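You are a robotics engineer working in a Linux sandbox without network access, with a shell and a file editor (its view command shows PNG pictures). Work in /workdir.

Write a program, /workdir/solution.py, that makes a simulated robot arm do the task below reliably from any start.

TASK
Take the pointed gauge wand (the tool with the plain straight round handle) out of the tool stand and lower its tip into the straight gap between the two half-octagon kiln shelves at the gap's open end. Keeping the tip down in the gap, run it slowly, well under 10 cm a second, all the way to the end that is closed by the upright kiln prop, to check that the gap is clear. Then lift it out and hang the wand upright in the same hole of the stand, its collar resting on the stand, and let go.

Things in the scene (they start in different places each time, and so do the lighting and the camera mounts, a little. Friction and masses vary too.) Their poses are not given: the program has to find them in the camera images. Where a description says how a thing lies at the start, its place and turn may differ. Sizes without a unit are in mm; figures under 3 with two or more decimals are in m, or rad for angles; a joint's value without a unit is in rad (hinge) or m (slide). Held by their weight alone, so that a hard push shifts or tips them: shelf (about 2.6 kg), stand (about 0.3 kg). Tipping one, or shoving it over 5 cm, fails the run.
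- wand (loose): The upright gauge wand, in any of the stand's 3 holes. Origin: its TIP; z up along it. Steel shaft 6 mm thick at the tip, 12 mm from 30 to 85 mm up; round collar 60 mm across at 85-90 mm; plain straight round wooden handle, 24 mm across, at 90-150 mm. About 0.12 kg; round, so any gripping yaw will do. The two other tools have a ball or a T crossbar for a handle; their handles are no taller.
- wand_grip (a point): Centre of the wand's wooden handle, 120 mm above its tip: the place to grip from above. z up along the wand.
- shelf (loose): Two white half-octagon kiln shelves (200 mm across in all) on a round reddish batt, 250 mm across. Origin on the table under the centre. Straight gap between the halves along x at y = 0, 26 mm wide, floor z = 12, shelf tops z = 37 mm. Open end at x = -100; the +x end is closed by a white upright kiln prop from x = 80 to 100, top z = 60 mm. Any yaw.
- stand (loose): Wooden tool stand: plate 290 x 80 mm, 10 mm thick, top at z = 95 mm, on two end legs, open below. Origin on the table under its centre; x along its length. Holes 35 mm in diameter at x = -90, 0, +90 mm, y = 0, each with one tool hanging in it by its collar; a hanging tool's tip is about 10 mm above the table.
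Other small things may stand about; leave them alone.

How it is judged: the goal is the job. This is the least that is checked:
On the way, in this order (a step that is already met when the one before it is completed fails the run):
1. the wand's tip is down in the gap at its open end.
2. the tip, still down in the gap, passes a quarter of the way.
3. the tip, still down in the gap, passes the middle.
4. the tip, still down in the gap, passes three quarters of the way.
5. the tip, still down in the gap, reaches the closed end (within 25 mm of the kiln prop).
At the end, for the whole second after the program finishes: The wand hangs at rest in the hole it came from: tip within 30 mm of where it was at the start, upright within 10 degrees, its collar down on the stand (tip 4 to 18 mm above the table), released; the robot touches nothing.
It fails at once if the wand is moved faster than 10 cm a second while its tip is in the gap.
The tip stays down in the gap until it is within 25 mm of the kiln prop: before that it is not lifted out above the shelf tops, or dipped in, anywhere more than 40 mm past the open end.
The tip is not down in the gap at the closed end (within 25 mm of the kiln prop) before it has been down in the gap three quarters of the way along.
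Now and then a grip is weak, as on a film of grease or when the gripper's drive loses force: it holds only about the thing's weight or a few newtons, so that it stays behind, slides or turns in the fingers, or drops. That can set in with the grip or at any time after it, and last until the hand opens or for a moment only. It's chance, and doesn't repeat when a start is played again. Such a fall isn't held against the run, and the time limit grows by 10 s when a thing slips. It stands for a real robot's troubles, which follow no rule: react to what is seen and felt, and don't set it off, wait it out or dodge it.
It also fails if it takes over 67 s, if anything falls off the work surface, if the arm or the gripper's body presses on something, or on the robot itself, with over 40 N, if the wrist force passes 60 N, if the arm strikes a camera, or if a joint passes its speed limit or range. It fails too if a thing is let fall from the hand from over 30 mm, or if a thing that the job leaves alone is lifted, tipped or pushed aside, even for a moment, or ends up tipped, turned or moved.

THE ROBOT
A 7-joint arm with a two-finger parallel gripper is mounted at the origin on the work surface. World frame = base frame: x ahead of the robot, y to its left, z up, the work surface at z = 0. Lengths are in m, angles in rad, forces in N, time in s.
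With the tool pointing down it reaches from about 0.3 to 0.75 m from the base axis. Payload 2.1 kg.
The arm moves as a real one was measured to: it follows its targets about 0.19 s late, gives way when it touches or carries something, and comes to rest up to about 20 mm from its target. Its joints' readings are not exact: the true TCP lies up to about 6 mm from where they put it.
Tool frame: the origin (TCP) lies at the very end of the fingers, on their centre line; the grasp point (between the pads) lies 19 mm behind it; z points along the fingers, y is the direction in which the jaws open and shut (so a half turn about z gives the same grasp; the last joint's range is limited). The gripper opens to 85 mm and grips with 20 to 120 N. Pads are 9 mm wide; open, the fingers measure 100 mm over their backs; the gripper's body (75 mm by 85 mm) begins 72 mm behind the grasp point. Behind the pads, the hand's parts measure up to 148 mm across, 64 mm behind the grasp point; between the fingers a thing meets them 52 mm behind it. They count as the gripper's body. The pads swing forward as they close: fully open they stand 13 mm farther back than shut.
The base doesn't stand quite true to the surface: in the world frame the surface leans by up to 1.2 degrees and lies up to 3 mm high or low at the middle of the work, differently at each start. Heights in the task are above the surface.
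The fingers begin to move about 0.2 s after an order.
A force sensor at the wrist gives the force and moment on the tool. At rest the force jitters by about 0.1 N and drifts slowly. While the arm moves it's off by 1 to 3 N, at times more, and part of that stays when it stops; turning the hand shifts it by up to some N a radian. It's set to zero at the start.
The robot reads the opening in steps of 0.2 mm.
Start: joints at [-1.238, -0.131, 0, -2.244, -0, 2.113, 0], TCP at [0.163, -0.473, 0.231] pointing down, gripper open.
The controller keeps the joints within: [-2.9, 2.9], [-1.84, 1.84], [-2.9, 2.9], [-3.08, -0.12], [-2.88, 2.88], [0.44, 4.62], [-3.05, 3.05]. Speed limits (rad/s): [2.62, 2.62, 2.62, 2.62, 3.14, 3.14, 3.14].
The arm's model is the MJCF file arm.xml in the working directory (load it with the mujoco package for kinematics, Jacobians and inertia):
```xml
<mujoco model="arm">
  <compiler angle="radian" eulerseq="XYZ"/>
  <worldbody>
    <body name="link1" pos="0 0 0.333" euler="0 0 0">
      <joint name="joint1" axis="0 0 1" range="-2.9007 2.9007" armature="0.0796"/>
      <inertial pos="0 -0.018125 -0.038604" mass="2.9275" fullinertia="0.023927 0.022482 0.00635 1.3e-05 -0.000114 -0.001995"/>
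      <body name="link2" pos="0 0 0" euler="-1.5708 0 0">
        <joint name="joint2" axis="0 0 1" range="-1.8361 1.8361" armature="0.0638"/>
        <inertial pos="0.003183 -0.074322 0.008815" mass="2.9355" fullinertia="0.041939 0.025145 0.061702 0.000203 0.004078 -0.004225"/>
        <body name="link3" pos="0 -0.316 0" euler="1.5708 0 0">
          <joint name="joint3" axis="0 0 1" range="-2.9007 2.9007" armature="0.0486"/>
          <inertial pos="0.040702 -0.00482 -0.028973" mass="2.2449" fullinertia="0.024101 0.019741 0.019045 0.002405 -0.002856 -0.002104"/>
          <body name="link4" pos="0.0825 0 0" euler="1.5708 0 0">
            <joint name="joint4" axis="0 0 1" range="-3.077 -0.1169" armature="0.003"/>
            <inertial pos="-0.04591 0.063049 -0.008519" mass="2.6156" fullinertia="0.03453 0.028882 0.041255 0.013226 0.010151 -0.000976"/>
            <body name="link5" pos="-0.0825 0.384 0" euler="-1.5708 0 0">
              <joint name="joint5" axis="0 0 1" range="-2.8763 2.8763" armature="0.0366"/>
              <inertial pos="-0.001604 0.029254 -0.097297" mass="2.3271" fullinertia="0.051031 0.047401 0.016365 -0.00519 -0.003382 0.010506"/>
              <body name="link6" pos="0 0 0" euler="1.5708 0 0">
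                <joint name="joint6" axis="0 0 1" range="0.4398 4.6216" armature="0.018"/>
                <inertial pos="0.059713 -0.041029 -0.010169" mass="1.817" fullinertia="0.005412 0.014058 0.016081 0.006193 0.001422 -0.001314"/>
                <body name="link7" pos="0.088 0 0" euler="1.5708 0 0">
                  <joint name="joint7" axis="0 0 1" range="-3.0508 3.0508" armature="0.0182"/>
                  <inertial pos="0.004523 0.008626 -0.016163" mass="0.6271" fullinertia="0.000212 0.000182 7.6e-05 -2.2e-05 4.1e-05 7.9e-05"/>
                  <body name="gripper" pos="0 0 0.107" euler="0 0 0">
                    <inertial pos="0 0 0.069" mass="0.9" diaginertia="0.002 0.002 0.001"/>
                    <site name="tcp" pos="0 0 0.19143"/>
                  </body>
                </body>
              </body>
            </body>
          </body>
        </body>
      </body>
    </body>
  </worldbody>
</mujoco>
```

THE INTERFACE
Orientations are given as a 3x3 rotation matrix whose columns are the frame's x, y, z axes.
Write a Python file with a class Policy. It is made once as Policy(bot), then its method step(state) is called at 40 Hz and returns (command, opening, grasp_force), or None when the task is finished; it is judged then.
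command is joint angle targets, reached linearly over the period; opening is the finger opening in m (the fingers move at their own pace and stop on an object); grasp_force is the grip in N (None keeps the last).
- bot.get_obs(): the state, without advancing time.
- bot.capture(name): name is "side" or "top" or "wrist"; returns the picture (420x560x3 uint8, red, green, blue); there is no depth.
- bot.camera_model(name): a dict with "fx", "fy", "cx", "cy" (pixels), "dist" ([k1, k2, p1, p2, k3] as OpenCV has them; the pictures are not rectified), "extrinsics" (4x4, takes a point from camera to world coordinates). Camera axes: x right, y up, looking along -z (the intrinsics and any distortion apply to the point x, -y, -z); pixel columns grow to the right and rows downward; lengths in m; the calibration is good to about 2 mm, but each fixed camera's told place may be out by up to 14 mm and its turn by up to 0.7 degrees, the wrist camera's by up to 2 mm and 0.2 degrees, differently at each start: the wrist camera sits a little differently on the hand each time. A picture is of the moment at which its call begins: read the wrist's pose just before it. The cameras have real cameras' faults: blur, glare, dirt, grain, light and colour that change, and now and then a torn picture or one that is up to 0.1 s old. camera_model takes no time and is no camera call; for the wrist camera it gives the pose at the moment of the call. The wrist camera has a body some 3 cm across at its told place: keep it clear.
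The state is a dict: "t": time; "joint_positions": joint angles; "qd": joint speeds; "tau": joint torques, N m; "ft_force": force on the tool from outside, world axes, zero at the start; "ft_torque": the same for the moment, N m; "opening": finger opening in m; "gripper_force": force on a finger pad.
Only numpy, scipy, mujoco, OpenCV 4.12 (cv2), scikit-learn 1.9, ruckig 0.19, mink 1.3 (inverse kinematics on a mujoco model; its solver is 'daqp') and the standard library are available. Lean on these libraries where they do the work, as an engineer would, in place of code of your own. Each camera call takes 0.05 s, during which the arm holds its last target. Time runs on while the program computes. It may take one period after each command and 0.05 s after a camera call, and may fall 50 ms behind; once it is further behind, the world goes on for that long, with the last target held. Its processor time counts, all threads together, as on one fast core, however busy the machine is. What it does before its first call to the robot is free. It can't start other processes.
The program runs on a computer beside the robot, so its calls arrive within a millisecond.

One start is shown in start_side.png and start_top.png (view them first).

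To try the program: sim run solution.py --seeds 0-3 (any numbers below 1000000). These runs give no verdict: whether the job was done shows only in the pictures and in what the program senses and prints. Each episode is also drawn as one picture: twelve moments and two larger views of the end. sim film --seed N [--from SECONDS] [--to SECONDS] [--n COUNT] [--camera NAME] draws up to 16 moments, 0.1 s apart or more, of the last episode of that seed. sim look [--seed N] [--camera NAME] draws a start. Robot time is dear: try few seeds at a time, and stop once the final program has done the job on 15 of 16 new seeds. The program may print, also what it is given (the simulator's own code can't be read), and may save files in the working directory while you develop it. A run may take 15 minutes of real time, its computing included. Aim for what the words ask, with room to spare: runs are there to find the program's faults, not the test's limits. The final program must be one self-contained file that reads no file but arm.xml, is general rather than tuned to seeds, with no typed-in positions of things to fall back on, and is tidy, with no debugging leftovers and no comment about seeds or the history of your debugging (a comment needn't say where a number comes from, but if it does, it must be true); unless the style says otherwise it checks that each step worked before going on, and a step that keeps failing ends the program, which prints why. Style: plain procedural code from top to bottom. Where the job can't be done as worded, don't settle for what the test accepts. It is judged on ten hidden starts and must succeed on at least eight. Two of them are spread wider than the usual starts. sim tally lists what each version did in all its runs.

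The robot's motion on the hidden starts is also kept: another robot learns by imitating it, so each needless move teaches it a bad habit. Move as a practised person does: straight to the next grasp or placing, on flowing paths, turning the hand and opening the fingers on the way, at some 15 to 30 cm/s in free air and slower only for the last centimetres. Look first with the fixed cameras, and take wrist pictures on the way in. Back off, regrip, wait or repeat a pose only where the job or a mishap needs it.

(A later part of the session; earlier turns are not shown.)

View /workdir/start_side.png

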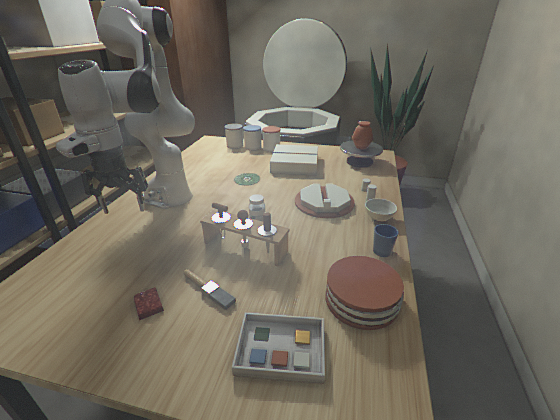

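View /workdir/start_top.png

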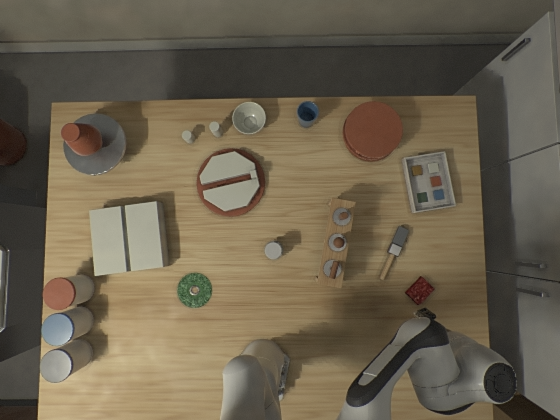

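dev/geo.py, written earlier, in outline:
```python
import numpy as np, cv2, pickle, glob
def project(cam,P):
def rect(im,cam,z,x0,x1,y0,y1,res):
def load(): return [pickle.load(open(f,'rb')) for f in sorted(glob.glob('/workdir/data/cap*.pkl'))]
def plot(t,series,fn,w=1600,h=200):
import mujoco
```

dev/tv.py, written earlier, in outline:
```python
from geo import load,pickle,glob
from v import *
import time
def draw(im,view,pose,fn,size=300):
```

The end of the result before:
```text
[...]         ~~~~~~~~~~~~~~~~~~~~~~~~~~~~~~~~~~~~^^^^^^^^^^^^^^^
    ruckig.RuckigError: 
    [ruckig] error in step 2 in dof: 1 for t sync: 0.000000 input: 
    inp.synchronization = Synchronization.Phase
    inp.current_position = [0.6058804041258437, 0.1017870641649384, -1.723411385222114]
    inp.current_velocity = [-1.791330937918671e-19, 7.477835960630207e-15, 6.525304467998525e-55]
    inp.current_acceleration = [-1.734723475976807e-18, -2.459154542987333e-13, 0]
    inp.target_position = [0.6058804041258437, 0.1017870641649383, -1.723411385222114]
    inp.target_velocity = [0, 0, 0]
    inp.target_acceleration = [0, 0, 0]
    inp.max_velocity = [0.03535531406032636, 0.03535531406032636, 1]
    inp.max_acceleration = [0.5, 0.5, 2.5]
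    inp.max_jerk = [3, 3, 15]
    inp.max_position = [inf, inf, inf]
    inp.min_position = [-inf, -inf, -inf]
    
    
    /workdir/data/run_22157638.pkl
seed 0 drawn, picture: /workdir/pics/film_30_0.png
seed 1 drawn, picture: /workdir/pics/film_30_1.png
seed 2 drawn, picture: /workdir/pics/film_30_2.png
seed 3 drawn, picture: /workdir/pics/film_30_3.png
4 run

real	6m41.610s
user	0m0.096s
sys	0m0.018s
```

```bash
cd /workdir; ls -la data/run*; rm $(ls -S data/run* | head -1); cat > dev/show.py <<'E'
from geo import *
import sys
def loadrun(f):
    L=pickle.load(open(f,'rb'))
    L['pics']=[(n,s,c,im if im.ndim==3 else cv2.imdecode(im,1)) for n,s,c,im in L['pics']];return L
def trace(L,fn):
    S=L['steps'];t=np.array([s['t'] for s,_,_ in S]);tip=lambda q:(fk(q)@[0,0,.101,1])[:3]
    P=np.array([tip(s['joint_positions']) for s,_,_ in S]);R=np.array([tip(q) for _,_,q in S]);Rd=np.stack([np.interp(t-.1,t,R[:,j]) for j in range(3)],1);V=np.gradient(P,t,axis=0)
    plot(t,[('tip',P),('err mm',(P-Rd)*1e3),('v',np.c_[V,np.linalg.norm(V,axis=1)]),('F',[s['ft_force'] for s,_,_ in S]),('M',[s['ft_torque'] for s,_,_ in S]),('open mm, grip',[(s['opening']*1e3,s['gripper_force']) for s,_,_ in S]),('cmd-q',[r[0]-q for _,r,q in S])],fn,h=180)
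if __name__=='__main__':
    L=loadrun(sys.argv[1]);trace(L,'dev/a.png')
    W=[p for p in L['pics'] if p[0]=='wrist'];t0,t1=(float(sys.argv[2]),float(sys.argv[3])) if len(sys.argv)>2 else (0,99);W=[p for p in W if t0<=p[1]['t']<=t1]
    ims=[cv2.putText(W[i][3][...,::-1].copy(),'%.2f'%W[i][1]['t'],(5,20),0,.6,(0,0,255),2) for i in np.linspace(0,len(W)-1,12).astype(int)]
    cv2.imwrite('dev/b.png',np.vstack([np.hstack(ims[i:i+3]) for i in range(0,12,3)]))
E
python dev/show.py data/run_22157638.pkl 3 16
```

View /workdir/dev/a.png

View /workdir/dev/b.png

View /workdir/pics/film_30_2.png

```text
-rw-r--r-- 1 agent agent 43371188 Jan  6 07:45 data/run_22155805.pkl
-rw-r--r-- 1 agent agent 43372269 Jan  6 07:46 data/run_22156863.pkl
-rw-r--r-- 1 agent agent 48348510 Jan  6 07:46 data/run_22157638.pkl
-rw-r--r-- 1 agent agent 67108864 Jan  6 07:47 data/run_22167629.pkl
```

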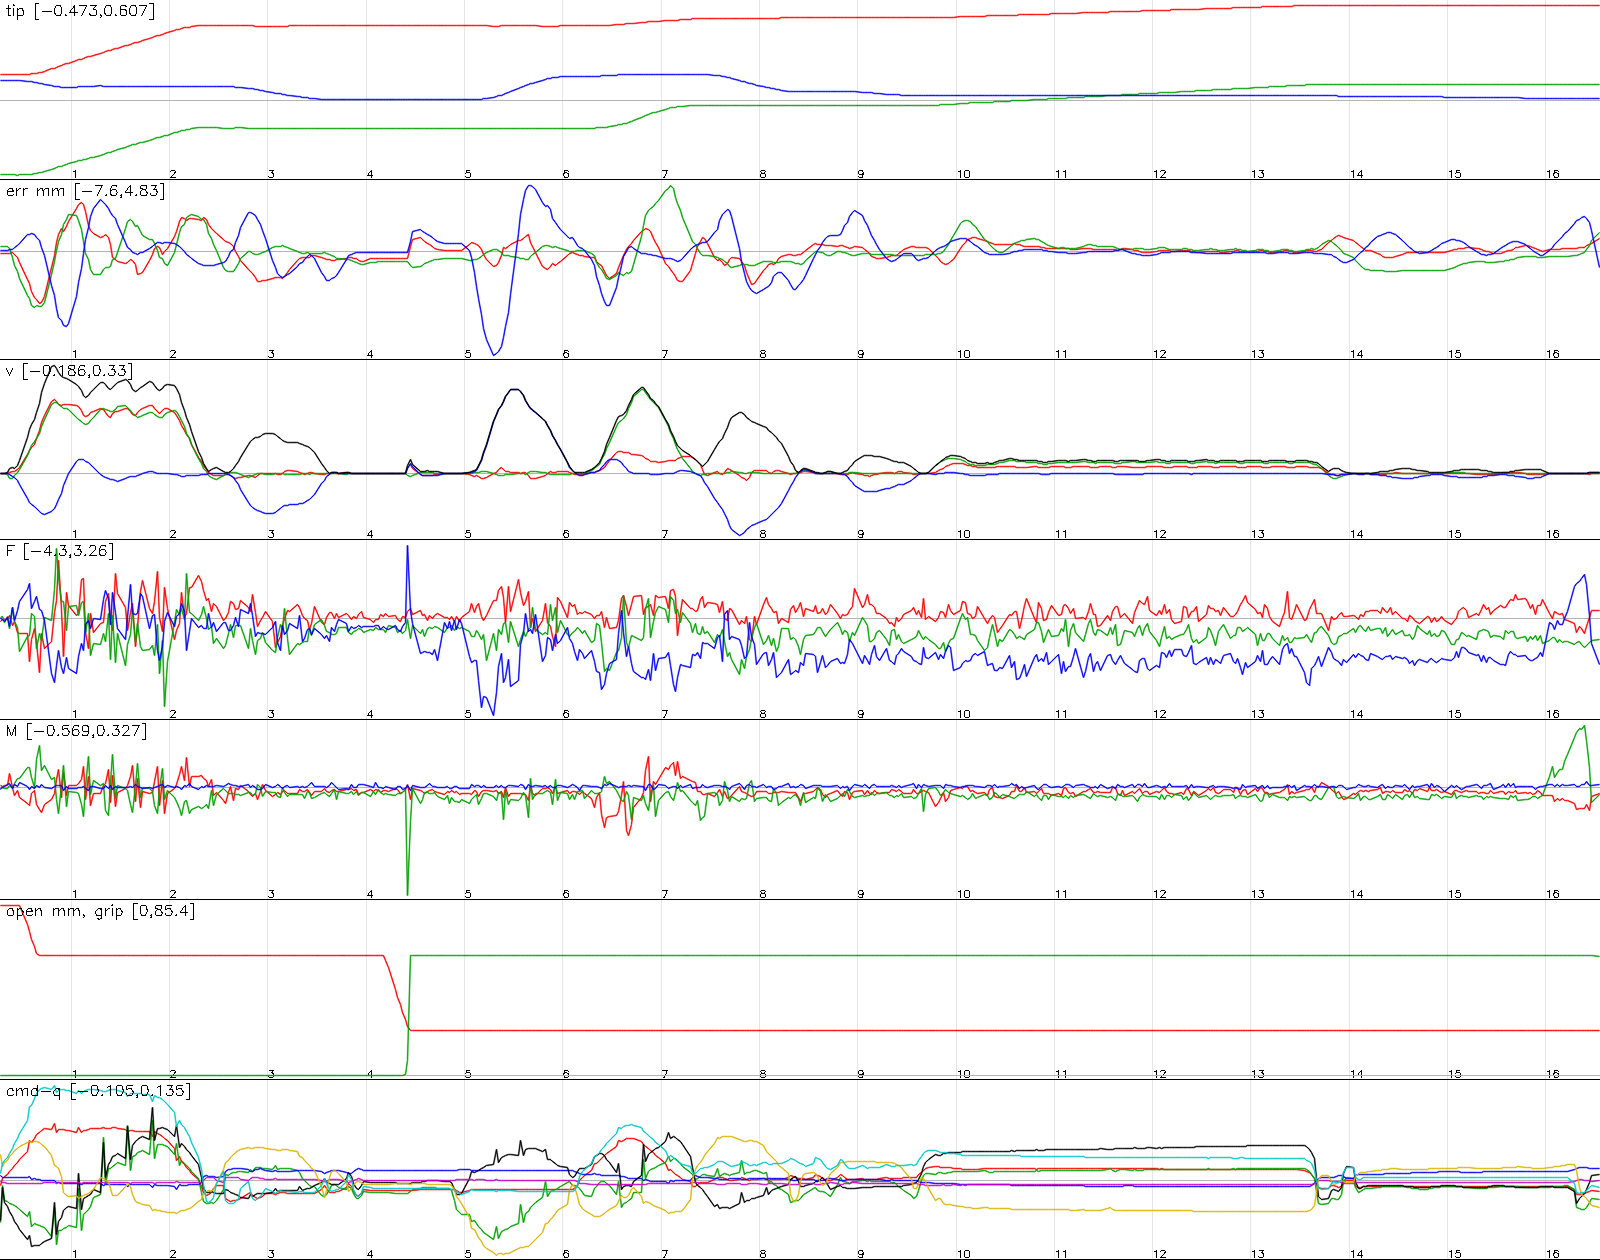

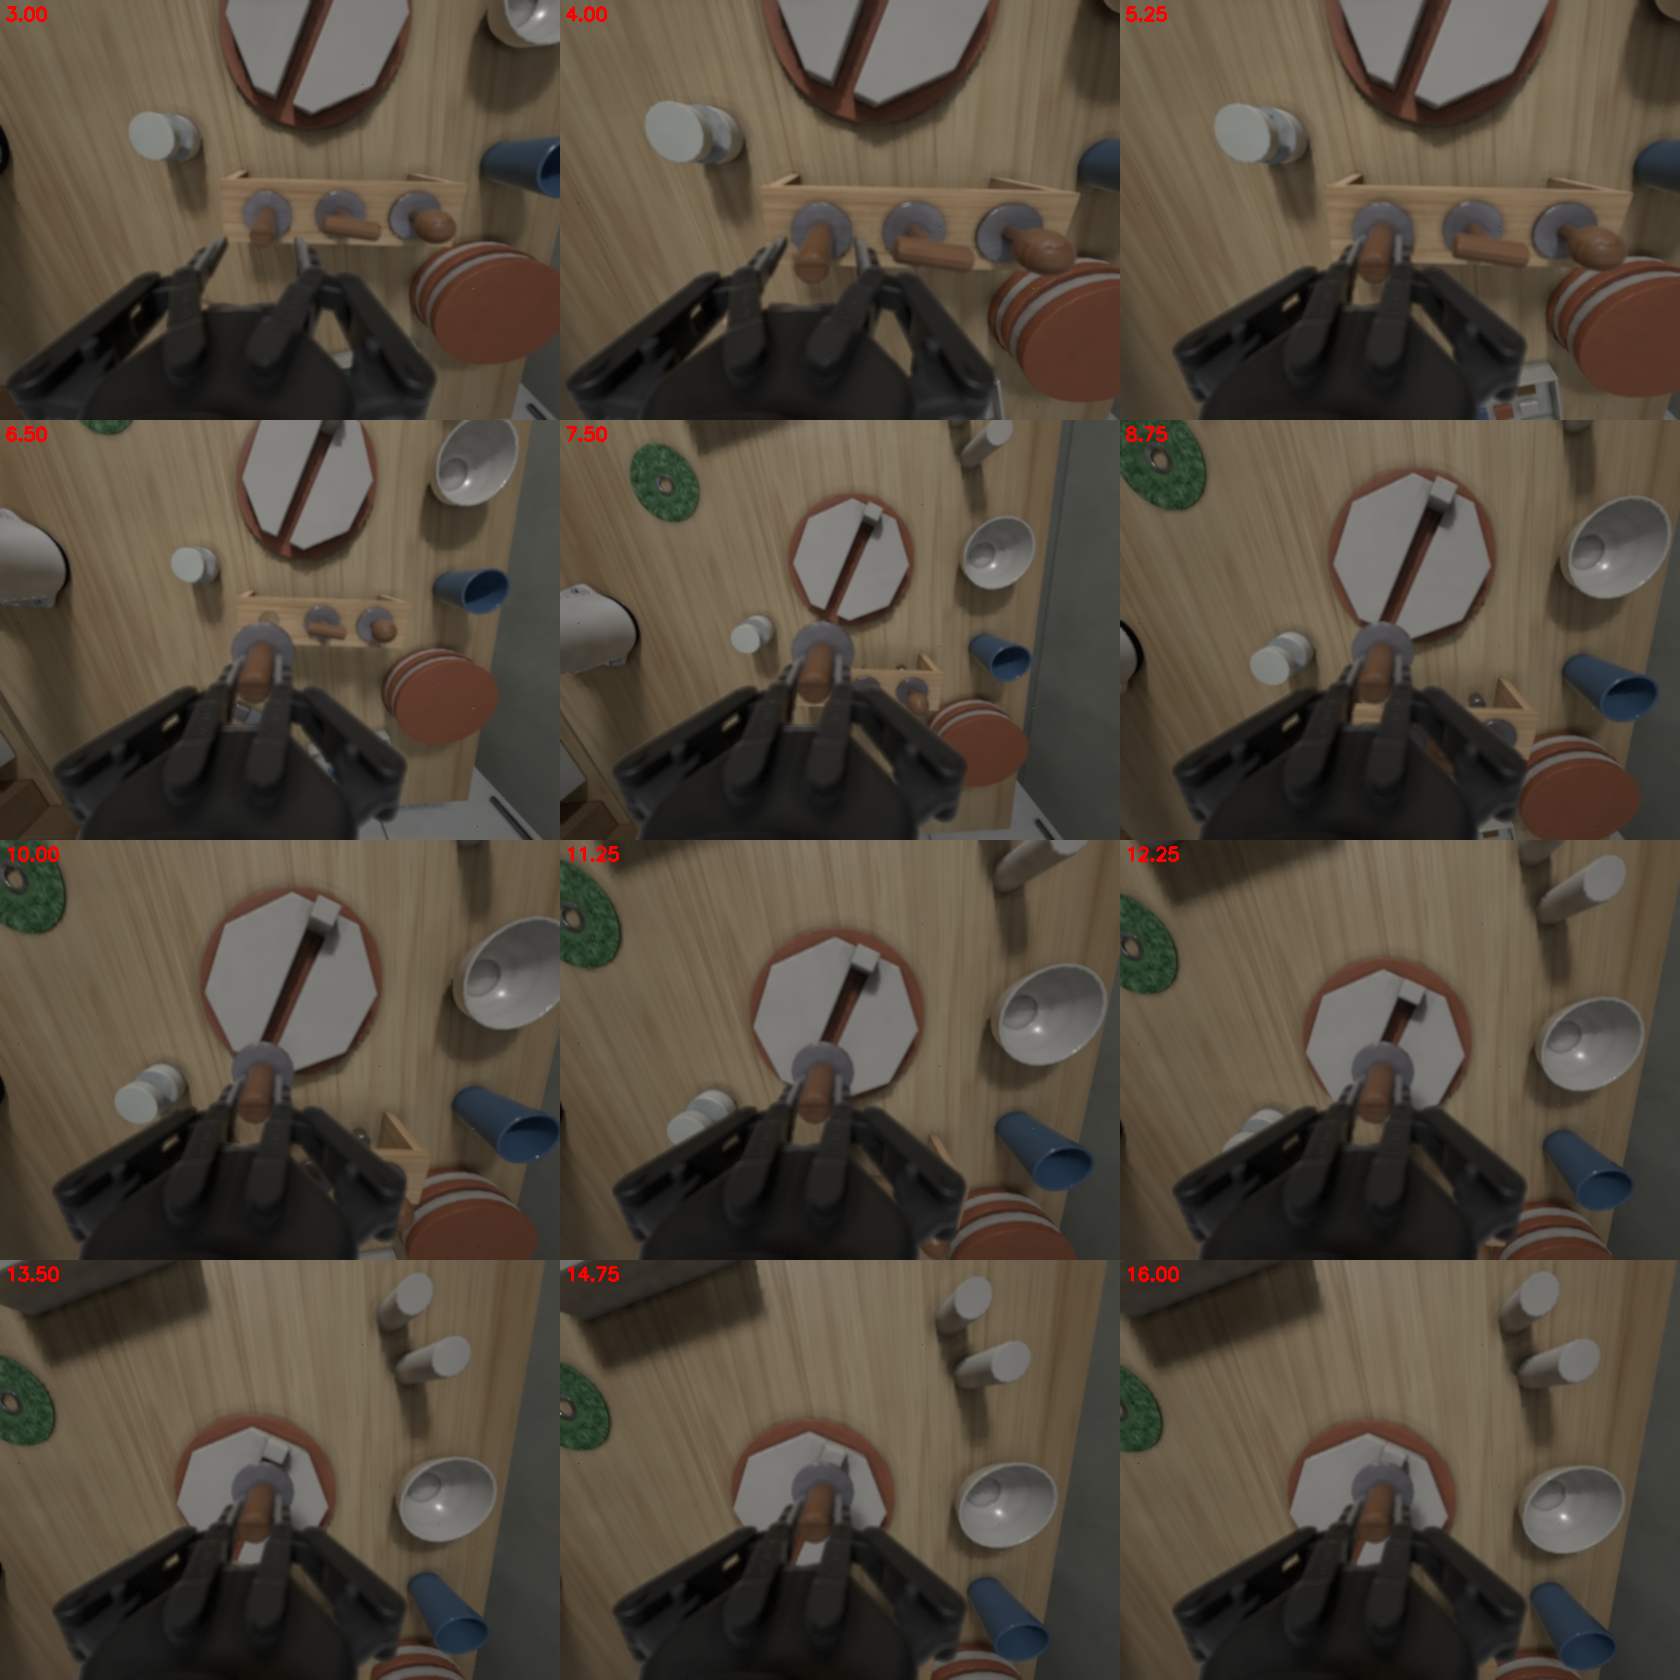

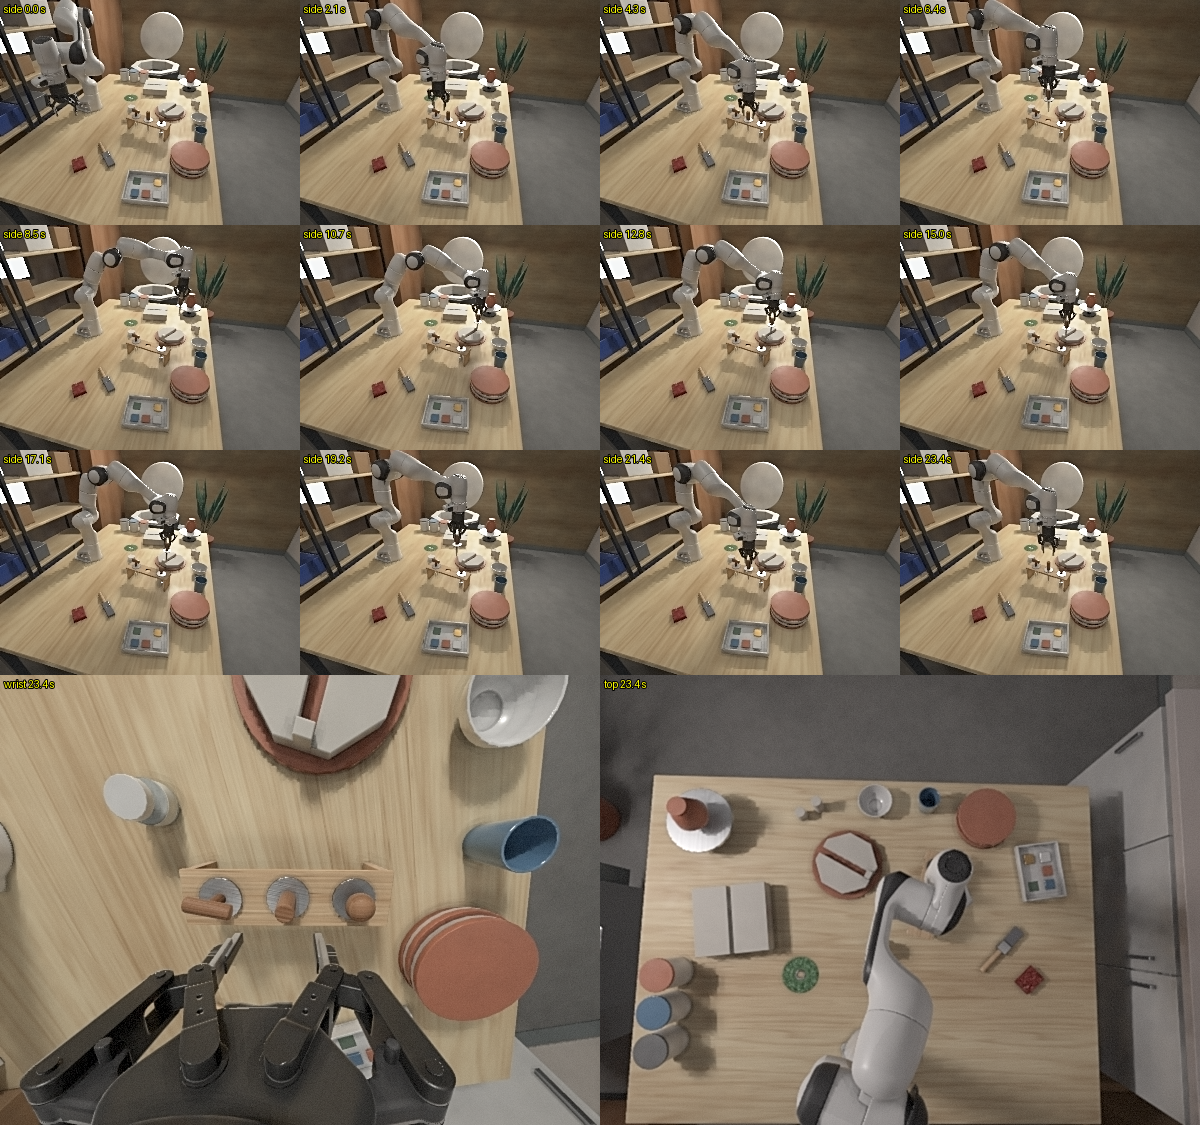

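```bash
cd /workdir; cat > dev/tb.py <<'E'
from tv import *
from show import loadrun,fk
def top_outline(eye,facing_too=True):
    o=shelf_outline(eye)[40:];k=o[:,0,2]>.03;o[:,0,2]=SHELF_TOP
    return o if facing_too else o[k]
for f in sorted(glob.glob('data/run*.pkl')):
    L=loadrun(f);I=L['info'];print(f)
    if 'touch' in L:
        for s,_,_ in L['steps']:
            if 15.8<s['t']<16.15: print(round(s['t'],3),place(fk(s['joint_positions']),[0,0,.101])*1e3,s['ft_force'][2].round(2))
    for n,s,cam,im in L['pics'][2::3]:
        v=make_view(im,cam,fk(s['joint_positions']),s['opening']);S=[.02,.02,.01,.012,.012,.05]
        g=lambda p:np.r_[p[:3,3]*1e3,np.degrees([p[0,2],p[1,2]])].round(1)
        G=cv2.GaussianBlur(im.astype('f4'),(0,0),.7);lin=(G/255)**2.2
        if s['t']<4.3:
            a,q=fit_outline(v,v.warmth,stand_outline,I['st'],S,20)
            if q>.3: print('  st',round(s['t'],2),round(q,2),g(a))
            continue
        b,q=fit_outline(v,v.redness,shelf_outline,I['sh'],S,20)
        if q<.3: continue
        out=[]
        for img,fn in ((-G[...,1]/100,top_outline),(-lin[...,1]*5,top_outline),(-G[...,1]/100,lambda e:top_outline(e,False))):
            c,q2=fit_outline(v,img,fn,b,S,0);out+=[round(q2,2),g(c)]
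        print('  sh',round(s['t'],2),round(q,2),g(b),*out)
E
OMP_NUM_THREADS=1 python dev/tb.py
python - <<'E'
import sys;sys.path.insert(0,'dev')
from show import *
ims=[]
for f in sorted(glob.glob('data/run*.pkl')):
    L=loadrun(f)
    for t in (4.9,6.6,9,13):
        p=min(L['pics'],key=lambda p:abs(p[1]['t']-t));ims.append(cv2.resize(p[3][190:320,215:310,::-1],None,fx=4,fy=4,interpolation=cv2.INTER_CUBIC))
cv2.imwrite('dev/a.png',np.vstack([np.hstack(ims[i:i+4]) for i in range(0,12,4)]))
E
```

View /workdir/dev/a.png

```text
data/run_22155805.pkl
  st 0.97 0.33 [ 520.5 -170.3    6.1   -0.2   -0.1]
  st 1.74 0.47 [ 539.6 -158.1    9.7    0.     0. ]
  st 2.52 0.59 [ 524.  -167.1    5.6    0.1   -0. ]
  st 3.27 0.49 [ 523.7 -166.9    9.9    0.3    0. ]
  st 4.02 0.33 [ 524.  -166.9    4.8    0.1   -0.1]
  sh 7.02 0.33 [572.4 187.6  12.9  -0.3   0. ] 0.59 [570.9 187.9  11.1  -0.5   0. ] 0.62 [570.3 189.7   6.4  -0.3  -0.1] 0.5 [571.1 190.2   7.7  -0.3   0.1]
  sh 7.77 0.5 [574.9 189.7  18.6  -0.3   0.2] 0.86 [572.8 190.3  11.7  -0.5   0.3] 0.91 [572.4 190.2   9.2  -0.5   0.2] 0.89 [572.7 190.5  11.6  -0.7   0.6]
  sh 8.52 0.3 [574.1 192.   17.    0.   -0.2] 0.5 [576.9 194.1  19.    0.2  -0.1] 0.5 [574.4 192.6  12.1   0.2  -0.1] 0.57 [574.9 192.1  15.5   0.   -0.2]
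  sh 9.27 0.32 [576.6 193.9  19.3  -0.2  -0. ] 0.41 [577.2 195.7  16.9   0.1   0.2] 0.39 [575.3 194.6  12.9   0.1   0.2] 0.44 [574.2 193.   13.2  -0.2  -0. ]
  sh 11.52 0.32 [570.4 193.3   7.7  -0.1   0. ] 0.39 [574.3 194.3  12.7   0.3   0.2] 0.43 [572.7 193.5   8.8   0.4   0.2] 0.44 [572.4 192.8  10.6  -0.1  -0.1]
  sh 12.27 0.32 [571.3 194.1   9.5   0.3   0.3] 0.46 [572.4 193.1  10.7   0.6   0.1] 0.46 [571.9 192.7   8.3   0.4   0.3] 0.51 [572.1 192.7  10.5   0.3   0.1]
  sh 13.02 0.31 [572.1 193.8  13.2   0.1  -0.3] 0.5 [571.9 193.1  10.4   0.1  -0.4] 0.5 [571.7 192.6   8.5  -0.   -0.2] 0.62 [571.9 193.   10.4   0.1  -0.5]
  sh 13.77 0.32 [571.3 193.6  12.6   0.3  -0.3] 0.55 [571.5 193.   10.7   0.4  -0.4] 0.55 [571.6 192.8   8.3   0.1  -0.1] 0.69 [571.7 193.   10.5   0.3  -0.4]
  sh 14.52 0.35 [570.8 193.3  12.5   0.4   0.2] 0.63 [571.3 193.   10.5   0.5   0. ] 0.64 [571.6 192.9   8.3   0.    0.4] 0.79 [571.3 193.   10.5   0.5   0. ]
data/run_22156863.pkl
  st 0.23 0.51 [ 526.9 -336.8   -5.4    0.7    0.1]
  st 1.0 0.59 [ 544.5 -335.    -4.2    0.9    0. ]
  st 1.75 0.7 [ 524.7 -340.6    0.3    0.1   -0.1]
  st 2.5 0.71 [ 524.2 -340.7    1.2    0.1   -0.1]
  st 3.25 0.52 [ 525.1 -339.2    2.7   -0.1   -0.1]
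  st 4.0 0.41 [ 525.  -336.4    2.8    0.1   -0.1]
  sh 7.0 0.59 [663.9  65.5   7.5  -0.1  -0. ] 0.81 [664.9  65.9  -1.   -0.    0.2] 0.81 [666.   67.1  -3.7   0.1   0.1] 0.68 [665.3  66.5  -1.4   0.1   0.3]
  sh 7.75 0.53 [666.5  66.7   8.4   0.2   0.1] 0.89 [666.5  66.3   1.7   0.3   0.3] 0.89 [666.6  66.3  -1.5   0.2   0.3] 0.86 [666.5  66.1   2.4   0.3   0.2]
  sh 8.5 0.55 [664.5  67.    9.5  -0.   -0.4] 0.77 [664.9  66.9   3.5   0.3  -0.1] 0.78 [664.6  66.3   1.2   0.1  -0. ] 0.67 [664.3  66.4   3.4   0.   -0.2]
  sh 9.25 0.43 [668.5  68.5   8.5  -0.2   0. ] 0.61 [668.9  68.9   3.3   0.2  -0.1] 0.6 [667.3  68.1   0.    0.2   0.2] 0.57 [666.9  67.9   1.9  -0.1   0.1]
  sh 10.0 0.37 [668.3  68.9   7.4  -0.   -0. ] 0.58 [668.8  69.3   3.1   0.5  -0.1] 0.58 [667.6  68.5   0.3   0.4   0.1] 0.53 [667.1  68.4   2.2   0.    0. ]
  sh 10.75 0.36 [668.   69.    7.   -0.1  -0.1] 0.55 [668.6  69.4   3.    0.4  -0.2] 0.51 [667.1  68.7  -0.    0.3   0.1] 0.5 [667.2  68.6   2.3  -0.   -0. ]
  sh 11.5 0.36 [667.5  69.2   7.9  -0.1   0. ] 0.54 [667.   68.9   1.9   0.2   0. ] 0.51 [666.5  68.5  -0.7   0.1   0.2] 0.51 [666.6  68.6   2.   -0.    0.1]
  sh 12.25 0.38 [666.9  69.3   8.3   0.1   0. ] 0.58 [666.1  68.8   1.2   0.2  -0. ] 0.58 [666.2  68.3  -1.    0.1   0.2] 0.61 [666.2  68.7   1.6   0.2   0. ]
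  sh 13.0 0.41 [664.2  69.3   7.3   0.3  -0.1] 0.61 [664.6  68.8   1.2   0.4  -0. ] 0.61 [664.9  68.4  -1.    0.1   0.2] 0.65 [664.6  68.7   1.6   0.3  -0. ]
  sh 13.75 0.46 [664.4  69.6   7.2   0.5  -0.3] 0.67 [665.8  69.2   1.2   0.4  -0. ] 0.67 [666.4  68.7  -0.7   0.3   0.1] 0.68 [665.7  69.1   1.8   0.5  -0. ]
  sh 14.5 0.51 [663.3  69.5   7.6   0.8  -0.2] 0.76 [665.6  69.3   1.4   0.6   0.3] 0.77 [666.3  68.9  -0.4   0.5   0.4] 0.74 [665.3  69.1   2.2   0.8   0.2]
data/run_22157638.pkl
15.825 [606.917 103.104  15.518] -1.77
15.85 [606.875 103.104  15.174] -1.88
15.875 [606.819 103.092  14.836] -1.86
15.9 [606.749 103.082  14.509] -1.8
15.925 [606.681 103.069  14.205] -1.73
15.95 [606.603 103.056  13.918] -1.52
15.975 [606.533 103.046  13.661] -1.68
16.05 [606.639 103.083  13.474] -0.17
16.075 [606.66  103.098  13.478] -0.28
16.1 [606.667 103.104  13.481] -0.51
16.125 [606.692 103.112  13.486] -0.09
  st 1.0 0.33 [ 565.9 -184.4   -3.3   -0.2    0. ]
  st 1.75 0.65 [ 579.4 -180.8   -1.5    0.1    0.2]
  st 2.5 0.82 [ 564.7 -190.5   -1.    -0.3    0. ]
  st 3.25 0.6 [ 565.6 -189.4   -0.9   -0.4   -0. ]
  st 4.0 0.54 [ 565.8 -189.    -0.5   -0.5   -0. ]
  sh 5.5 0.32 [569.   42.8   5.   -0.7   0.2] 0.58 [569.8  44.5   2.9  -0.9   0.1] 0.56 [570.   45.7   1.6  -0.5   0.1] 0.49 [569.7  44.7   3.6  -0.7   0.2]
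  sh 6.25 0.46 [569.   40.5   5.9  -0.6   0.2] 0.85 [569.7  42.4   1.4  -0.7   0.1] 0.85 [570.1  43.9  -0.8  -0.7   0.2] 0.8 [569.7  42.8   1.6  -0.8   0.3]
  sh 7.0 0.51 [570.2  42.7  10.8   0.9  -0.4] 0.88 [570.7  43.9   4.5   0.6  -0.3] 0.99 [570.9  44.6   1.1   0.3  -0. ] 1.0 [570.7  43.8   4.7   0.8  -0.4]
  sh 7.75 0.44 [570.9  43.6   8.8   0.3  -0. ] 0.99 [571.2  44.1   3.3   0.1   0.1] 0.99 [571.3  44.5   0.5  -0.4   0.4] 1.0 [571.2  44.    3.5   0.3  -0. ]
  sh 8.5 0.45 [571.2  45.3   7.1   0.5   0. ] 0.8 [571.4  45.8   3.3   0.    0.2] 0.96 [571.4  46.2   1.3  -0.6   0.6] 0.99 [571.5  45.8   3.4   0.2   0.1]
  sh 9.25 0.58 [571.3  45.4   6.8   1.3  -0.4] 0.78 [571.4  46.1   3.3   0.3   0.2] 0.96 [571.3  46.5   1.3  -0.3   0.5] 0.98 [571.4  46.1   3.4   0.5   0.1]
  sh 10.0 0.55 [571.6  46.    6.9   1.4  -0.3] 0.75 [571.6  46.6   3.5   0.3   0.3] 0.91 [571.5  46.9   1.6  -0.3   0.5] 0.94 [571.6  46.5   3.7   0.5   0.1]
  sh 10.75 0.41 [571.9  46.9   6.3   0.5  -0. ] 0.67 [571.9  46.8   3.5   0.    0.2] 0.79 [571.7  46.8   1.6  -0.6   0.5] 0.84 [571.9  46.8   3.6   0.1   0.2]
  sh 11.5 0.41 [572.2  47.7   5.8   0.1   0.1] 0.58 [572.1  47.1   3.2  -0.3   0.2] 0.66 [571.8  46.8   1.6  -0.6   0.3] 0.71 [572.2  47.1   3.4  -0.2   0.1]
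  sh 12.25 0.32 [573.2  49.4   5.3  -0.    0. ] 0.47 [572.8  48.3   3.3  -0.5   0.1] 0.5 [572.6  47.9   1.8  -0.6   0.1] 0.57 [572.9  48.4   3.5  -0.4   0. ]
```

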